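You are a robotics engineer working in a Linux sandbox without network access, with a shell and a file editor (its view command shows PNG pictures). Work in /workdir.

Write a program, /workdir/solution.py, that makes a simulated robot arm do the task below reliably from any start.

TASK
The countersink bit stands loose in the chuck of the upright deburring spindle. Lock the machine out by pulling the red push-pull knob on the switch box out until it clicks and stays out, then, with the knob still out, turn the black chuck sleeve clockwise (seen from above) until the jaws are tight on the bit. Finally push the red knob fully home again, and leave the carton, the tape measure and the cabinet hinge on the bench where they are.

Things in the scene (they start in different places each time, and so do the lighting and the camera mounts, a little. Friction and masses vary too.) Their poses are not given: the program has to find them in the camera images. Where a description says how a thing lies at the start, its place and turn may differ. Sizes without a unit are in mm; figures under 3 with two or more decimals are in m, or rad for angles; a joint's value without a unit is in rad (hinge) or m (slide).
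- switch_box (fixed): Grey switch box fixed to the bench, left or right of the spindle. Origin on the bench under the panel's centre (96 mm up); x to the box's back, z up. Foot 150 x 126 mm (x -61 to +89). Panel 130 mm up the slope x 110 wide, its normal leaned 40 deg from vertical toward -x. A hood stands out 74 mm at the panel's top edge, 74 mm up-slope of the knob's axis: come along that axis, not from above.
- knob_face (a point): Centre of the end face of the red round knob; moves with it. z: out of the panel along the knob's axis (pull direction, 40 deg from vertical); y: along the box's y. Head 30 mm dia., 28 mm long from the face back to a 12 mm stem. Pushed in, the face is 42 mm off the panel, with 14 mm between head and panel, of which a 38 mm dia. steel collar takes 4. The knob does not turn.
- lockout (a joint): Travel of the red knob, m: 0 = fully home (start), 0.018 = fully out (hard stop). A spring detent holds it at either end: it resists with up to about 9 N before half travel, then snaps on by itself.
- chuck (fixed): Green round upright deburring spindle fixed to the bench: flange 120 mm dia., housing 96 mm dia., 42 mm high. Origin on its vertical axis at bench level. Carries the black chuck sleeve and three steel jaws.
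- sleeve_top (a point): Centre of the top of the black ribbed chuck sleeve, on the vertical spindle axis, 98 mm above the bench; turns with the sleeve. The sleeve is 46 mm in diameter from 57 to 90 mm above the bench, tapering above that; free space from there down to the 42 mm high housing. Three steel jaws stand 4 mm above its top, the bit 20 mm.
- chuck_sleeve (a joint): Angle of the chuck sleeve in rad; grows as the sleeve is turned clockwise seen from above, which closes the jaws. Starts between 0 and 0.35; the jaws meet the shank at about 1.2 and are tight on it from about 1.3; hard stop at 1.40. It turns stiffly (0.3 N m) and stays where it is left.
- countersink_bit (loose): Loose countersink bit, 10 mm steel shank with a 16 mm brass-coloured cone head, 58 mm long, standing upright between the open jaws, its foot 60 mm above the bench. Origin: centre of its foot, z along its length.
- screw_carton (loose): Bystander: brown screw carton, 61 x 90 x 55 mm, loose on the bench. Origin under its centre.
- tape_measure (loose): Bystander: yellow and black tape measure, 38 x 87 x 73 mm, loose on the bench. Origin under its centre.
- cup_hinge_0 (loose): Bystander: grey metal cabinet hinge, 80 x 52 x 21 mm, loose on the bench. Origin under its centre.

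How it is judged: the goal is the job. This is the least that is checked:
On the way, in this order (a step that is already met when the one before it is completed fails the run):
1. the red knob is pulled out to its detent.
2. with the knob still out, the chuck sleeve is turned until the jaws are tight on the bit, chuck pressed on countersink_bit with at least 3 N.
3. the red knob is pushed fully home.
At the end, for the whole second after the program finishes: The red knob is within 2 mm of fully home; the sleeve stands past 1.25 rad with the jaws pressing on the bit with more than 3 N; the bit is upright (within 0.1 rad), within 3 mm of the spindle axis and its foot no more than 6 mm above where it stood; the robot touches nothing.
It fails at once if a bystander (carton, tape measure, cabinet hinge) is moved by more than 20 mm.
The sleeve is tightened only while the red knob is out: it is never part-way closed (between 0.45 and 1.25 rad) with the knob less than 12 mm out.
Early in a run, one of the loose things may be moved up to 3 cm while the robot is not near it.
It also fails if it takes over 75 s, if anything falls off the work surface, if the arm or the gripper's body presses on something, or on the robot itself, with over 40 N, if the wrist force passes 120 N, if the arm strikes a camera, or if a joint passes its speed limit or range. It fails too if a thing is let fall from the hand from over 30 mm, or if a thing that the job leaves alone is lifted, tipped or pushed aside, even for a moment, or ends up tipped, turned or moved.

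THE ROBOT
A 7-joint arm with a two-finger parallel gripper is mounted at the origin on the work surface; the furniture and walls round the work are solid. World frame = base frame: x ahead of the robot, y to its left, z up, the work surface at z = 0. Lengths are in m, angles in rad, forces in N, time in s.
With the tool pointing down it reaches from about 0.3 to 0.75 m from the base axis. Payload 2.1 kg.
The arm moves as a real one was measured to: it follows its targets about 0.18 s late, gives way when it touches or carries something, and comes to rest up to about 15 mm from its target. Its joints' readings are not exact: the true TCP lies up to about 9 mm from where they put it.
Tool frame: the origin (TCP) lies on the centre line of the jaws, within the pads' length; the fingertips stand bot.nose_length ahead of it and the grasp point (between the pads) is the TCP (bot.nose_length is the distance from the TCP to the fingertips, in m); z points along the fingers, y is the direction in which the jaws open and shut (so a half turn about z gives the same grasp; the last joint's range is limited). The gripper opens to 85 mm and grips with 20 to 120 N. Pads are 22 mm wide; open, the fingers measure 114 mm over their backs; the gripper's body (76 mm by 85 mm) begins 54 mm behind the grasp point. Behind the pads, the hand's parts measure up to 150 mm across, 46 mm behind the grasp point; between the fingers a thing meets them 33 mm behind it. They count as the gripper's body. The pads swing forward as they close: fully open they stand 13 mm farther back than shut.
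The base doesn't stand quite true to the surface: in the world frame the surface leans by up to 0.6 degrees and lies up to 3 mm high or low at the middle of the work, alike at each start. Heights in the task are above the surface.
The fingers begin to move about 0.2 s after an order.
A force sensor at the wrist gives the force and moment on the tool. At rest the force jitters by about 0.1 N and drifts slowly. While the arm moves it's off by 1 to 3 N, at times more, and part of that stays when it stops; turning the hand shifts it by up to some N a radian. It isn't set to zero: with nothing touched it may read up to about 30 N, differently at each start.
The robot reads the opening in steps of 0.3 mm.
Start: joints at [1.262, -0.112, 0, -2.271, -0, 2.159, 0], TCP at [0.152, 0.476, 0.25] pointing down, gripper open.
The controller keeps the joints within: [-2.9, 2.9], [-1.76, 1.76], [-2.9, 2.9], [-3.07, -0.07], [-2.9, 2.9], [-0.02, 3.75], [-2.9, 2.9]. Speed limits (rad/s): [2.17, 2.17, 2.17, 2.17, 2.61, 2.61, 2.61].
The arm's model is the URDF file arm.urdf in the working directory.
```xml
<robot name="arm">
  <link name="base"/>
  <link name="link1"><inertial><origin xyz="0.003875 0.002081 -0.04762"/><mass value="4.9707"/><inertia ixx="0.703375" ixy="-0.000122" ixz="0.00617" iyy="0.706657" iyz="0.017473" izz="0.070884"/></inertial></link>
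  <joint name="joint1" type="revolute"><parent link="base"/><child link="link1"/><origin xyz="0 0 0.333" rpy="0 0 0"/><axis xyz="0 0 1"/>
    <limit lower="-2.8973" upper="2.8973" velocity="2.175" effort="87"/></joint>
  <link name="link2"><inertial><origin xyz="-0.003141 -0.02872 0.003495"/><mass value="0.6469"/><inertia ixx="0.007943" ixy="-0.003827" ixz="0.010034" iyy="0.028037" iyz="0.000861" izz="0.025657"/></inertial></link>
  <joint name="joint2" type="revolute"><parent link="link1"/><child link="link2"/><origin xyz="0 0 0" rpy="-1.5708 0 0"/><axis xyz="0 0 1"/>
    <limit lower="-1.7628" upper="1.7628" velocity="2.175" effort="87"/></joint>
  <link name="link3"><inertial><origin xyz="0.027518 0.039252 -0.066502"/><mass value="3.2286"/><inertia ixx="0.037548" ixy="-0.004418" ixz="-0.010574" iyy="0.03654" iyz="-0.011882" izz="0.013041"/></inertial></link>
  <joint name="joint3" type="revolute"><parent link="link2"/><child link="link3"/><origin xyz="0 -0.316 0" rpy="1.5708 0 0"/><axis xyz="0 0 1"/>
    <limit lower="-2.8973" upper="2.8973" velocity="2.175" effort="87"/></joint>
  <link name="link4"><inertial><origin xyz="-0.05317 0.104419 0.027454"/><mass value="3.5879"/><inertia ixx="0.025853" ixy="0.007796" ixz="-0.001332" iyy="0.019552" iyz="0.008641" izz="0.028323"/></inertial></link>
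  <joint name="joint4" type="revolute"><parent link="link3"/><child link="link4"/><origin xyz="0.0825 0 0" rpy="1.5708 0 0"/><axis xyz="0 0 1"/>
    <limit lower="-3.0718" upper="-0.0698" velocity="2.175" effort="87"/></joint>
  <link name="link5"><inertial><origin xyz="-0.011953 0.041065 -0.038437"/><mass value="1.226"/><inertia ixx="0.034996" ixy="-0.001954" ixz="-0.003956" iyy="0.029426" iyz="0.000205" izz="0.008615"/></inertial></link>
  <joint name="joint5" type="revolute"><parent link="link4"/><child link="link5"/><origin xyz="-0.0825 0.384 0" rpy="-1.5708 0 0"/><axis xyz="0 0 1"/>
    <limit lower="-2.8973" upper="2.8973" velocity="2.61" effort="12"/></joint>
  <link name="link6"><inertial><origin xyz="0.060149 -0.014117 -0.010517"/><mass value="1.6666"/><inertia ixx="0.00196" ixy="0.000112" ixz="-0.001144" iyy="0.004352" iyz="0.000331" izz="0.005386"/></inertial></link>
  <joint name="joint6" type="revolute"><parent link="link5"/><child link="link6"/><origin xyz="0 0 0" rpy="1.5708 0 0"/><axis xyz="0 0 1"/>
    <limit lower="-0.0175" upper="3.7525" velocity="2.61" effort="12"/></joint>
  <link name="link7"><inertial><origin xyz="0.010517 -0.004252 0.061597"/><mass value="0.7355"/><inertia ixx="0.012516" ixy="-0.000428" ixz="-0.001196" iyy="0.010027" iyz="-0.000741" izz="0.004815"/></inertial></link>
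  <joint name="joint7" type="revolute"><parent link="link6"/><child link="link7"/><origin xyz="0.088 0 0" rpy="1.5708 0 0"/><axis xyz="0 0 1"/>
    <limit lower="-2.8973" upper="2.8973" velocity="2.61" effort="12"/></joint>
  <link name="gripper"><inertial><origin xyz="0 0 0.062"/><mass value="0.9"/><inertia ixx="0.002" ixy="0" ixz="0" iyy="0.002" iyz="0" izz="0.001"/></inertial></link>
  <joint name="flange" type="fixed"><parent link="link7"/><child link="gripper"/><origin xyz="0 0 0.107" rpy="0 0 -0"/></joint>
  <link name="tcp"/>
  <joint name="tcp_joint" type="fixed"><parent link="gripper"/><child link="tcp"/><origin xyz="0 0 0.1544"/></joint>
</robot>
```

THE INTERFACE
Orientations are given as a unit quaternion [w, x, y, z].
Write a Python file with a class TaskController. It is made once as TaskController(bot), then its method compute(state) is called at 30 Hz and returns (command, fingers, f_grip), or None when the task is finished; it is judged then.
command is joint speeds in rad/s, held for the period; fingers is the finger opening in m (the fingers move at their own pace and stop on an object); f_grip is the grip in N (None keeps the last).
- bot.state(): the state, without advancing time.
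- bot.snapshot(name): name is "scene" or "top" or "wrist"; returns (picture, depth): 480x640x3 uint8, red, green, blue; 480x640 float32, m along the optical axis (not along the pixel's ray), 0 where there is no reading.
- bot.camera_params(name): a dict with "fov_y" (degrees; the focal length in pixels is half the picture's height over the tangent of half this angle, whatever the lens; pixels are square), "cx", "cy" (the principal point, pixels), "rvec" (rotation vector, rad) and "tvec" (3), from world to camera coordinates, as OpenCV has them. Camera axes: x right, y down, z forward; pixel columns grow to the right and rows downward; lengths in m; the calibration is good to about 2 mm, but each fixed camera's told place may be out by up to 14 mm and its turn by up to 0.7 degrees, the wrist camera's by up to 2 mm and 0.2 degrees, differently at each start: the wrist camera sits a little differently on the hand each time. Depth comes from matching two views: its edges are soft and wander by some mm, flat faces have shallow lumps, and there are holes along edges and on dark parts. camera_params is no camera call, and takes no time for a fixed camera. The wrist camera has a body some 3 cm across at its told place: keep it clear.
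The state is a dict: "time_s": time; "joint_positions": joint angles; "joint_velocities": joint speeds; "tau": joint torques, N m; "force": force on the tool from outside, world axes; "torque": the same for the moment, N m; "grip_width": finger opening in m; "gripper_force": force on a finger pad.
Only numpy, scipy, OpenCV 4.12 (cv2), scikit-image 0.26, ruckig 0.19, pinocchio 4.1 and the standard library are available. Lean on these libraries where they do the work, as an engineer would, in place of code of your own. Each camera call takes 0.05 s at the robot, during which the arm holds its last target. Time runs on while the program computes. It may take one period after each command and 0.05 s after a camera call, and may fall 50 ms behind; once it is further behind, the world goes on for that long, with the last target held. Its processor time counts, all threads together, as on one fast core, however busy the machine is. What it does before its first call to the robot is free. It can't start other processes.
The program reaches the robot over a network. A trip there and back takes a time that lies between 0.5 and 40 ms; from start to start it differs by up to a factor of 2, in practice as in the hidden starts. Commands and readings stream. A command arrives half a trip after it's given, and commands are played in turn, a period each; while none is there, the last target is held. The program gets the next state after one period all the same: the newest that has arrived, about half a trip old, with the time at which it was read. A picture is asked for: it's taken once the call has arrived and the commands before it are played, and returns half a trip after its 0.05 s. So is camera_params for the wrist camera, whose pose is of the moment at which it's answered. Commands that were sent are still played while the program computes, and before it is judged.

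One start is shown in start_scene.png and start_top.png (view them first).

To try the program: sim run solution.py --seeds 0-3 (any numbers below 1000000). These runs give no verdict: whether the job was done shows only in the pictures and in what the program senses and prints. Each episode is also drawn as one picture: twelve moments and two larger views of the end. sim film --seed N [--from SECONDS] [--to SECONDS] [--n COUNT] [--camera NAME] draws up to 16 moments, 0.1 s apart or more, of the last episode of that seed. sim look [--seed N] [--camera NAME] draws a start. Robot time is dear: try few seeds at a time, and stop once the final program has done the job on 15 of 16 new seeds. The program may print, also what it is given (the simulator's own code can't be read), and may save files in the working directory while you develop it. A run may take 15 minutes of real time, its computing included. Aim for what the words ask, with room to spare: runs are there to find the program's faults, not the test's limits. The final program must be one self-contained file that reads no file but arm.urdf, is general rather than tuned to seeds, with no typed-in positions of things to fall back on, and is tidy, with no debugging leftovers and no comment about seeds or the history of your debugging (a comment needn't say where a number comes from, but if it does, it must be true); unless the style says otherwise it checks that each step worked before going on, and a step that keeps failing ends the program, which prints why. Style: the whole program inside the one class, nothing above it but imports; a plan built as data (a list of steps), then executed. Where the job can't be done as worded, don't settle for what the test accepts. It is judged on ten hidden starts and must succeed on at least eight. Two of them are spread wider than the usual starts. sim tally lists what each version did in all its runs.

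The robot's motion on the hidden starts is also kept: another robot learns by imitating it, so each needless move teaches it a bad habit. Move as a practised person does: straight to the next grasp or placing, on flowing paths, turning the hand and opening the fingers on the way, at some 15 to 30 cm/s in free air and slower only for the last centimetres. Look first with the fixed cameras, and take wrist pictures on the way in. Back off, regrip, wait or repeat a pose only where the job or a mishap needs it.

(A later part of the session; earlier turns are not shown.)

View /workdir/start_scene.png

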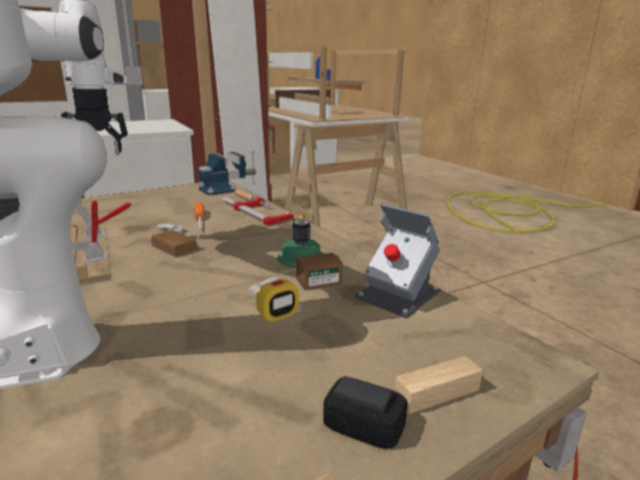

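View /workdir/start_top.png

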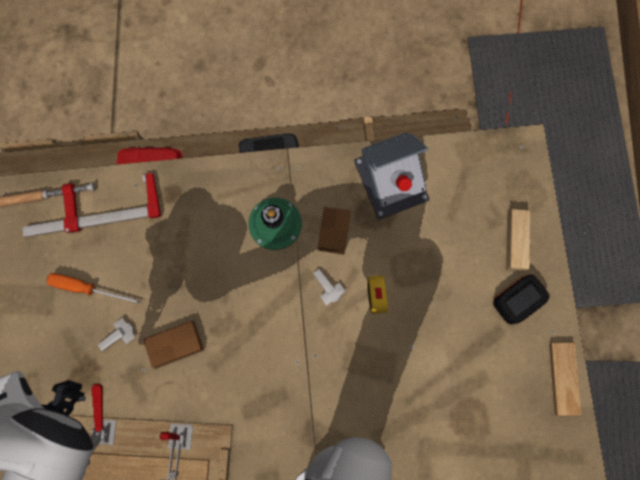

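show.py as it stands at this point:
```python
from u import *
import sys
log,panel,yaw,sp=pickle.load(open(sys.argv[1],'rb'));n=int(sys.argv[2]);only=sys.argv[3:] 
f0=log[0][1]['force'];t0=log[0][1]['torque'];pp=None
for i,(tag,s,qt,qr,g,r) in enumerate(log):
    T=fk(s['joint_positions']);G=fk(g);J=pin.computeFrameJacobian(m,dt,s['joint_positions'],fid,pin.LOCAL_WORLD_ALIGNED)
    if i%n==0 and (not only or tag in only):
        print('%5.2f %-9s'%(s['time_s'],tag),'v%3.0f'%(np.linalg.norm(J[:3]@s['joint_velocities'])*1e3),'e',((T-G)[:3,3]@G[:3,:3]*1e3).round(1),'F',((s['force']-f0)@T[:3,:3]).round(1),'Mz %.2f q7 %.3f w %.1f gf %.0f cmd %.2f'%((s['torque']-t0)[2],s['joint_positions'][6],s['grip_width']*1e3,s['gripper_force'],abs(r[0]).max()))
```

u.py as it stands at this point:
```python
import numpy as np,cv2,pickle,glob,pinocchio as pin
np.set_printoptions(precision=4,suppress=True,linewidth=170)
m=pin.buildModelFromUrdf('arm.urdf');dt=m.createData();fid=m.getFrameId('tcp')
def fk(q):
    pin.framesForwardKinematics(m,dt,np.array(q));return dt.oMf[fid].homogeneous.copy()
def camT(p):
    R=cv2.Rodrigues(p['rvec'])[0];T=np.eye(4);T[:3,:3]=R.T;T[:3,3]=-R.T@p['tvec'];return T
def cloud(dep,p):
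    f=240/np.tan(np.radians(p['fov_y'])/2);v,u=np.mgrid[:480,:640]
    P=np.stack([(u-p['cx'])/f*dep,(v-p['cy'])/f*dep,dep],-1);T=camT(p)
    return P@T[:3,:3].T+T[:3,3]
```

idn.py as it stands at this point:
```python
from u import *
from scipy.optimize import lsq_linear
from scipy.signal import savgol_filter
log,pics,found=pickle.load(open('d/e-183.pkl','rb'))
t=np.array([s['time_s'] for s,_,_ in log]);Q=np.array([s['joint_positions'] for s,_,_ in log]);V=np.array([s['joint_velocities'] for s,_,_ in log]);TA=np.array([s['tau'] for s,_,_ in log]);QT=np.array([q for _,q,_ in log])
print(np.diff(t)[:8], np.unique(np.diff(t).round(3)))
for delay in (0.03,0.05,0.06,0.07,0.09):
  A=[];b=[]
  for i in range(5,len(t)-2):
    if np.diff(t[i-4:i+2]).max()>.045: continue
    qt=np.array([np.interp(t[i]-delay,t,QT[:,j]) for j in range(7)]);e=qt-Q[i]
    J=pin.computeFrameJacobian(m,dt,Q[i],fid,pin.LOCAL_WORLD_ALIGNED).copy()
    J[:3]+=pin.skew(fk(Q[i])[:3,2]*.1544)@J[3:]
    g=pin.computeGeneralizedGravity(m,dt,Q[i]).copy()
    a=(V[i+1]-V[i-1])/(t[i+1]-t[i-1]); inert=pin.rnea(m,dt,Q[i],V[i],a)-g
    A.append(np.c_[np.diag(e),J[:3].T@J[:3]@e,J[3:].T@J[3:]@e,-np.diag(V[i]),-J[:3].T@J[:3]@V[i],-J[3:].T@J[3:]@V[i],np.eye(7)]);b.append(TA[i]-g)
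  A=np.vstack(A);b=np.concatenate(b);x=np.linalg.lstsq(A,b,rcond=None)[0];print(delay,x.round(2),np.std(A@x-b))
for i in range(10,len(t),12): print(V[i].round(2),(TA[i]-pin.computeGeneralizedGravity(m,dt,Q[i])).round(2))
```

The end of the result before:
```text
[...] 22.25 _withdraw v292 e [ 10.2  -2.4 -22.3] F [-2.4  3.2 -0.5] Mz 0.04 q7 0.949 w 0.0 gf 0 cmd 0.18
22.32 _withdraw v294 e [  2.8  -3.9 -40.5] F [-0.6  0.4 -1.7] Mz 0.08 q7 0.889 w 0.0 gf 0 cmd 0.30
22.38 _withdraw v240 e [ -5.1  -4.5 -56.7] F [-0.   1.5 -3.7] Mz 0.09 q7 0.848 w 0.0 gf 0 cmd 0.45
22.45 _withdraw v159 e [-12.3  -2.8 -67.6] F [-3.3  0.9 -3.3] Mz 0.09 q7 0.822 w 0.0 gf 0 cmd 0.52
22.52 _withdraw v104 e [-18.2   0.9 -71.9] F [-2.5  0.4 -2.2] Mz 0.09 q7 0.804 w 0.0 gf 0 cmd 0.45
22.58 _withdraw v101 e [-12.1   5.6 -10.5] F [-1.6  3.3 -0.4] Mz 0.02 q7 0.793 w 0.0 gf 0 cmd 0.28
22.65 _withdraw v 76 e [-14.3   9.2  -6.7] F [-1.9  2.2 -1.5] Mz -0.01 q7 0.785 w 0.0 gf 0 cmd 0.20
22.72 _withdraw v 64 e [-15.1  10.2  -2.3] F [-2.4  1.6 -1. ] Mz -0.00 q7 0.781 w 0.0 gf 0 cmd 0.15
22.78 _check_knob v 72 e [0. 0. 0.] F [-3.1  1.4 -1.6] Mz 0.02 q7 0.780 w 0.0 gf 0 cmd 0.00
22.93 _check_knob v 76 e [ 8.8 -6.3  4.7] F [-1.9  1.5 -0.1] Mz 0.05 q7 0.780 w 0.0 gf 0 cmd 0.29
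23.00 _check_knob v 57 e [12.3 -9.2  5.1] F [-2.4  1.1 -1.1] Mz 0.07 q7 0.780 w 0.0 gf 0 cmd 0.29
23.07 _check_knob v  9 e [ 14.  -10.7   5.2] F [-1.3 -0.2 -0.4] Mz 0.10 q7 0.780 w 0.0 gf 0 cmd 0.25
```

View /workdir/pics/film_11_2.png

```bash
cd /workdir; python3 show.py d/r*.pkl 1 _tighten _release | sed -n '38,70p'; cat > idn.py <<'E'
from u import *
def load():
    out=[]
    log=pickle.load(open('d/e-183.pkl','rb'))[0]
    out.append(([s for s,_,_ in log],np.array([v for _,_,v in log])))
    log=pickle.load(open('d/r55_20.pkl' if glob.glob('d/r55_20.pkl') else glob.glob('d/r5*_20.pkl')[0],'rb'))[0]
    out.append(([l[1] for l in log],np.array([l[5][0] for l in log])))
    R=[]
    for S,C in out:
        t,Q,V,TA,F=[np.array([s[k] for s in S]) for k in ('time_s','joint_positions','joint_velocities','tau','force')]
        QT=Q[0]+np.cumsum(C,0)/30
        R.append((t,Q,V,TA,F,QT,C))
    return R
def jac(q):
    J=pin.computeFrameJacobian(m,dt,q,fid,pin.LOCAL_WORLD_ALIGNED).copy();return J
if __name__=='__main__':
 for t,Q,V,TA,F,QT,C in load():
  for back in (0,.1544):
   for delay in (.08,.1,.11,.12,.13,.15):
    A=[];b=[]
    for i in range(7,len(t)-2):
        if np.diff(t[i-6:i+2]).max()>.045: continue
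        qt=np.array([np.interp(t[i]-delay,t,QT[:,j]) for j in range(7)]);e=qt-Q[i]
        J=jac(Q[i]);J[:3]+=pin.skew(fk(Q[i])[:3,2]*back)@J[3:]
        g=pin.computeGeneralizedGravity(m,dt,Q[i]).copy()
        A.append(np.c_[np.diag(e),J[:3].T@J[:3]@e,J[3:].T@J[3:]@e,-np.diag(V[i]),-J[:3].T@J[:3]@V[i],-J[3:].T@J[3:]@V[i],np.eye(7)]);b.append(TA[i]-g)
    A=np.vstack(A);b=np.concatenate(b);x=np.linalg.lstsq(A,b,rcond=None)[0];print(back,delay,x.round(1),np.std(A@x-b).round(3))
E
python3 idn.py
```

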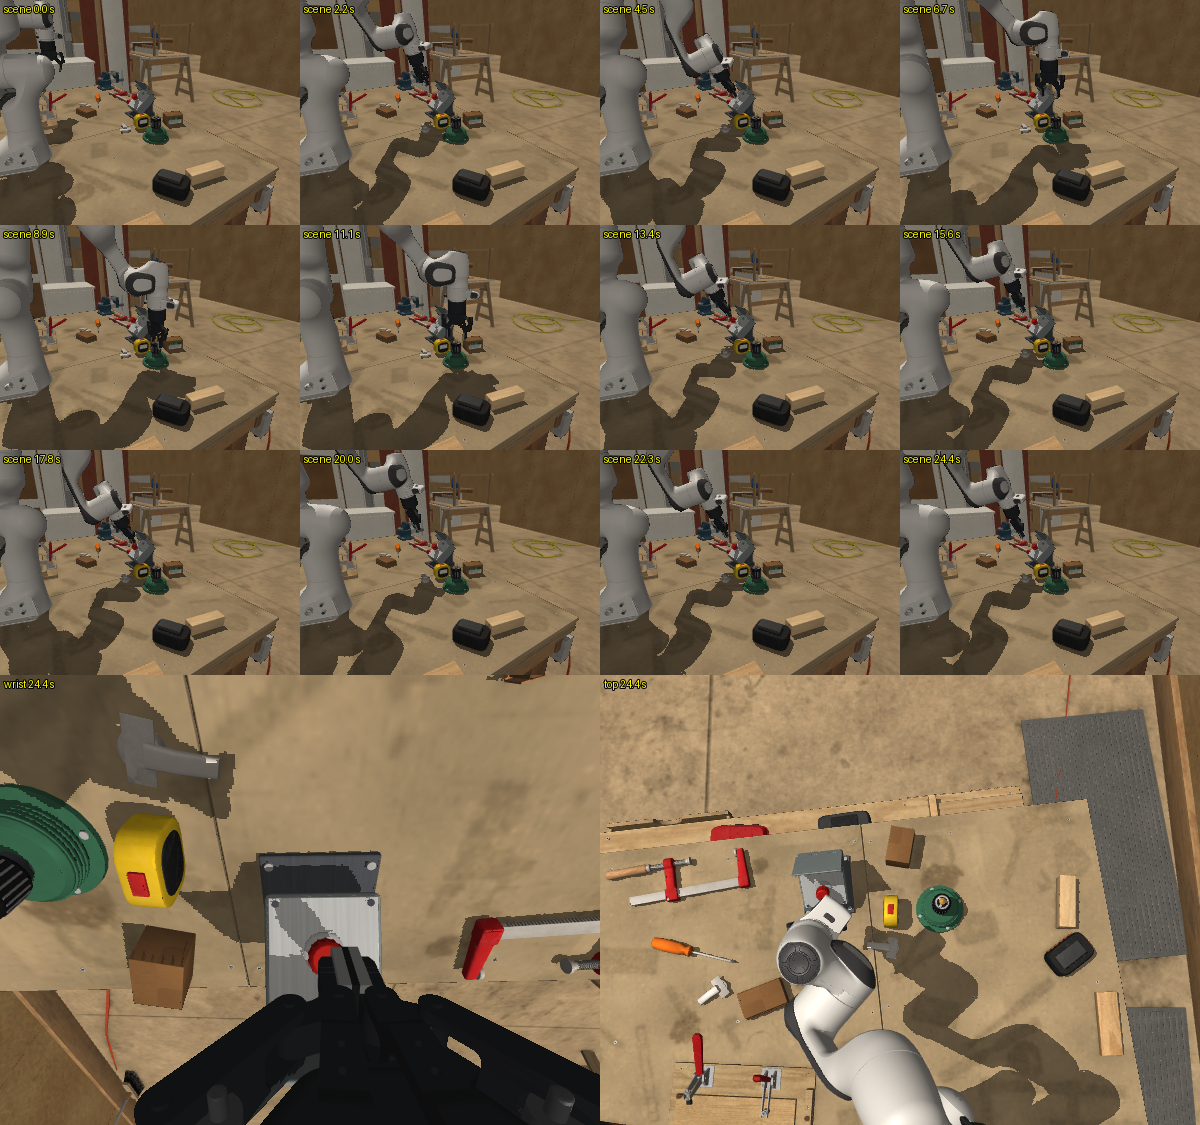

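```text
 8.93 _tighten  v  7 e [ 3.8  1.8 -3.3] F [2.4 3.8 5.2] Mz 0.35 q7 -0.211 w 42.9 gf 84 cmd 1.10
 8.96 _tighten  v  5 e [ 3.6  2.  -3.3] F [1.7 4.6 5.4] Mz 0.36 q7 -0.172 w 42.9 gf 84 cmd 1.00
 8.99 _tighten  v  7 e [ 3.5  2.1 -3.3] F [1.5 4.6 4.1] Mz 0.36 q7 -0.132 w 42.9 gf 84 cmd 0.90
 9.03 _tighten  v  5 e [ 3.4  2.2 -3.3] F [2.3 5.1 5.2] Mz 0.36 q7 -0.092 w 42.9 gf 84 cmd 0.80
 9.06 _tighten  v  6 e [ 3.3  2.3 -3.3] F [3.6 4.7 4.2] Mz 0.36 q7 -0.053 w 42.9 gf 84 cmd 0.70
 9.09 _tighten  v  4 e [ 3.1  2.4 -3.3] F [3.1 4.5 5.1] Mz 0.36 q7 -0.014 w 42.9 gf 84 cmd 0.60
 9.12 _tighten  v  3 e [ 3.   2.5 -3.3] F [4.1 4.7 5.1] Mz 0.38 q7 0.024 w 42.9 gf 84 cmd 0.50
 9.16 _tighten  v  6 e [ 2.9  2.6 -3.3] F [3.8 4.6 5.5] Mz 0.36 q7 0.059 w 42.9 gf 84 cmd 0.50
 9.19 _tighten  v  2 e [ 2.8  2.7 -3.3] F [3.8 2.8 5.4] Mz 0.36 q7 0.092 w 42.9 gf 84 cmd 0.50
 9.22 _tighten  v  5 e [ 2.7  2.7 -3.3] F [3.8 3.3 5.6] Mz 0.37 q7 0.123 w 42.9 gf 84 cmd 0.50
 9.26 _tighten  v  5 e [ 2.6  2.8 -3.3] F [3.1 3.1 4.1] Mz 0.38 q7 0.150 w 42.9 gf 84 cmd 0.50
 9.29 _tighten  v  1 e [ 2.5  2.9 -3.3] F [2.9 3.4 2.6] Mz 0.41 q7 0.174 w 42.9 gf 84 cmd 0.50
 9.32 _tighten  v  3 e [ 2.5  2.9 -3.3] F [2.6 3.1 2.2] Mz 0.42 q7 0.196 w 42.9 gf 84 cmd 0.50
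 9.36 _tighten  v  4 e [ 2.4  2.9 -3.2] F [2.  3.  0.6] Mz 0.45 q7 0.216 w 42.9 gf 85 cmd 0.50
 9.39 _tighten  v  5 e [ 2.3  3.  -3.2] F [1.7 3.9 0.6] Mz 0.48 q7 0.236 w 42.9 gf 85 cmd 0.50
 9.43 _tighten  v  3 e [ 2.3  3.1 -3.2] F [ 1.3  3.1 -0.1] Mz 0.48 q7 0.254 w 42.9 gf 85 cmd 0.50
 9.46 _tighten  v  3 e [ 2.2  3.1 -3.2] F [ 1.7  3.5 -0.6] Mz 0.50 q7 0.271 w 42.9 gf 85 cmd 0.50
 9.49 _tighten  v  2 e [ 2.1  3.1 -3.2] F [ 0.9  4.1 -0.6] Mz 0.51 q7 0.289 w 42.9 gf 85 cmd 0.50
 9.53 _tighten  v  4 e [ 2.1  3.1 -3.2] F [ 0.4  4.8 -0.7] Mz 0.54 q7 0.306 w 42.9 gf 85 cmd 0.50
 9.56 _release  v  1 e [ 2.   3.2 -3.2] F [ 0.2  3.8 -1.9] Mz 1.72 q7 0.318 w 42.9 gf 85 cmd 0.70
 9.59 _release  v  1 e [ 1.9  3.2 -3.2] F [-0.6  2.9 -1.9] Mz 2.13 q7 0.324 w 42.9 gf 85 cmd 0.60
 9.62 _release  v  2 e [ 1.9  3.2 -3.2] F [-0.7  3.  -2.3] Mz 2.45 q7 0.328 w 42.9 gf 85 cmd 0.51
 9.66 _release  v  2 e [ 2.   3.2 -3.2] F [-0.2  2.9 -2.2] Mz 2.75 q7 0.332 w 42.9 gf 85 cmd 0.43
 9.69 _release  v  2 e [ 1.9  3.2 -3.2] F [-0.5  2.8 -2.1] Mz 2.85 q7 0.335 w 42.9 gf 85 cmd 0.37
 9.72 _release  v  3 e [ 2.   3.3 -3.2] F [-0.4  2.9 -2.1] Mz 2.72 q7 0.335 w 42.9 gf 85 cmd 0.31
 9.76 _release  v  1 e [ 2.   3.2 -3.2] F [-0.6  3.  -1.9] Mz 2.58 q7 0.335 w 42.9 gf 85 cmd 0.27
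 9.79 _release  v  1 e [ 2.   3.2 -3.2] F [-0.5  3.  -1.9] Mz 2.43 q7 0.335 w 42.9 gf 85 cmd 0.23
 9.82 _release  v 40 e [ 1.8  2.8 -2.5] F [-1.9  1.4  1.6] Mz 0.07 q7 0.336 w 46.6 gf 0 cmd 0.19
 9.86 _release  v 22 e [ 1.3  2.2 -1.8] F [-1.3  2.1  0.9] Mz 0.06 q7 0.343 w 51.4 gf 0 cmd 0.16
0 0.08 [ 37.7  38.1  45.6   9.8  29.5  27.5  12.7 200.7   1.1   5.2   7.6   6.3   2.2   3.5   2.8   1.9  22.6   0.6   0.3  -0.7   0.2   0.7  -0.1   0.2  -0.1] 0.307
0 0.1 [ 42.   43.5  51.8  11.6  31.6  33.2  14.2 235.2   0.8   5.    8.2   6.4   2.7   3.3   3.2   1.9  23.7   0.5   0.3  -0.6   0.2   0.6  -0.1   0.1  -0.1] 0.279
0 0.11 [ 43.2  46.2  54.   12.4  32.3  36.4  14.9 253.4   0.5   4.7   8.4   6.2   2.9   3.    3.4   1.8  23.9   0.4   0.4  -0.6   0.2   0.6  -0.1   0.1  -0.1] 0.275
0 0.12 [ 43.8  49.   56.   12.9  32.7  39.9  15.6 272.5   0.2   4.3   8.6   5.9   3.    2.8   3.6   1.7  23.9   0.3   0.4  -0.6   0.2   0.6  -0.1   0.1  -0.1] 0.278
0 0.13 [ 43.8  51.8  57.3  13.2  32.9  43.6  16.3 291.7   0.1   3.8   8.7   5.6   3.1   2.5   3.7   1.6  23.5   0.3   0.4  -0.5   0.2   0.5  -0.1   0.   -0.1] 0.292
0 0.15 [ 41.8  56.5  58.2  12.6  32.5  51.2  17.1 324.4   0.    2.6   8.5   4.4   2.9   1.8   3.8   1.4  21.1   0.2   0.5  -0.4   0.3   0.5  -0.1  -0.   -0.1] 0.341
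0.1544 0.08 [ 32.9  24.1  39.5  18.3  29.   13.7   8.8 286.9  12.6   5.1   5.3   6.4   4.2   3.4   0.5   1.3  33.2   2.5   0.   -0.4   0.1   0.5  -0.1   0.2  -0. ] 0.222
0.1544 0.1 [ 36.2  26.5  47.7  21.7  31.7  17.3   9.1 344.6  14.1   4.9   5.6   7.    5.1   3.2   0.9   1.2  35.2   2.4   0.   -0.3   0.1   0.4  -0.    0.1  -0. ] 0.149
0.1544 0.11 [ 36.9  27.6  51.1  23.2  32.7  19.5   9.3 375.7  14.8   4.7   5.7   7.1   5.4   3.    1.1   1.1  35.8   2.3   0.1  -0.3   0.1   0.4  -0.    0.1  -0. ] 0.122
0.1544 0.12 [ 37.   28.8  54.5  24.5  33.6  22.    9.4 409.4  15.3   4.3   5.8   7.1   5.7   2.8   1.3   1.   36.1   2.1   0.1  -0.2   0.1   0.3  -0.    0.1   0. ] 0.109
0.1544 0.13 [ 36.3  29.9  57.9  25.5  34.2  24.9   9.5 444.1  15.9   3.8   5.8   6.9   5.8   2.6   1.6   0.9  35.9   2.    0.1  -0.2   0.    0.2  -0.    0.    0. ] 0.124
0.1544 0.15 [ 33.1  31.9  62.3  26.   34.8  31.1   9.6 505.   16.8   2.6   5.8   6.2   5.8   2.    1.9   0.7  32.9   1.7   0.1  -0.1   0.1   0.2  -0.   -0.    0. ] 0.208
0 0.08 [ 22.3  29.7  35.3  12.   18.2  10.7   6.3 202.3   7.8   3.6   4.9   4.    1.8   1.8   0.9   0.6  20.3   1.6   0.   -0.4   0.1   0.4   0.1   0.1   0.1] 0.492
0 0.1 [ 31.4  33.8  45.2  14.3  24.   14.4   8.6 238.6   8.8   4.6   5.7   5.6   3.    2.4   1.4   0.9  22.9   1.6   0.   -0.3   0.    0.4   0.1   0.1   0.1] 0.385
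0 0.11 [ 36.7  36.   50.3  15.6  27.   16.8   9.6 259.    9.3   5.    6.    6.4   3.5   2.6   1.6   1.   23.9   1.6   0.   -0.3   0.    0.4   0.1   0.1   0.1] 0.339
0 0.12 [ 43.2  38.3  55.5  16.8  29.9  19.5  10.7 281.6   9.8   5.5   6.3   7.    4.1   2.7   1.9   1.1  25.    1.5   0.   -0.3  -0.    0.4   0.1   0.1   0.1] 0.301
0 0.13 [ 50.6  40.7  60.2  18.   32.6  22.6  11.7 306.3  10.1   6.    6.6   7.5   4.6   2.8   2.1   1.1  26.1   1.5  -0.   -0.2  -0.    0.3   0.1   0.1   0.1] 0.288
0 0.15 [ 62.3  45.5  66.1  19.7  34.4  27.7  12.5 355.1  10.6   6.2   7.    7.7   5.4   2.4   2.4   1.   27.    1.4  -0.   -0.1  -0.1   0.3   0.1   0.2   0. ] 0.381
0.1544 0.08 [ 18.6  23.9  30.7  15.7  18.9  11.5   4.8 247.   12.3   2.8   4.5   3.2   2.    1.9   0.8   0.5  26.2   2.2   0.   -0.4   0.1   0.5   0.    0.1   0.1] 0.443
0.1544 0.1 [ 25.4  26.3  39.   19.2  25.   15.3   6.8 299.4  13.6   3.5   5.1   4.6   3.4   2.5   1.2   0.8  29.9   2.2   0.   -0.3   0.1   0.4   0.    0.1   0. ] 0.304
0.1544 0.11 [ 29.2  27.4  43.1  21.1  28.1  17.7   7.8 330.1  14.2   3.8   5.4   5.2   4.    2.7   1.4   0.9  31.6   2.1   0.   -0.3   0.1   0.4   0.    0.1   0. ] 0.231
0.1544 0.12 [ 33.7  28.4  46.6  23.1  31.3  20.6   8.8 365.7  14.7   4.1   5.6   5.7   4.8   2.8   1.7   1.   33.6   2.    0.   -0.3   0.    0.4   0.    0.1   0. ] 0.151
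0.1544 0.13 [ 38.7  29.3  48.9  25.   34.2  23.9   9.7 406.6  14.9   4.3   5.8   5.9   5.5   2.9   2.    1.   35.7   1.9   0.   -0.2   0.    0.3   0.    0.1   0. ] 0.087
0.1544 0.15 [ 45.4  30.2  48.9  28.5  36.6  30.   10.3 494.5  15.4   4.1   6.    5.5   6.7   2.5   2.3   0.9  38.5   1.7   0.   -0.1  -0.    0.3  -0.    0.1   0. ] 0.23
```

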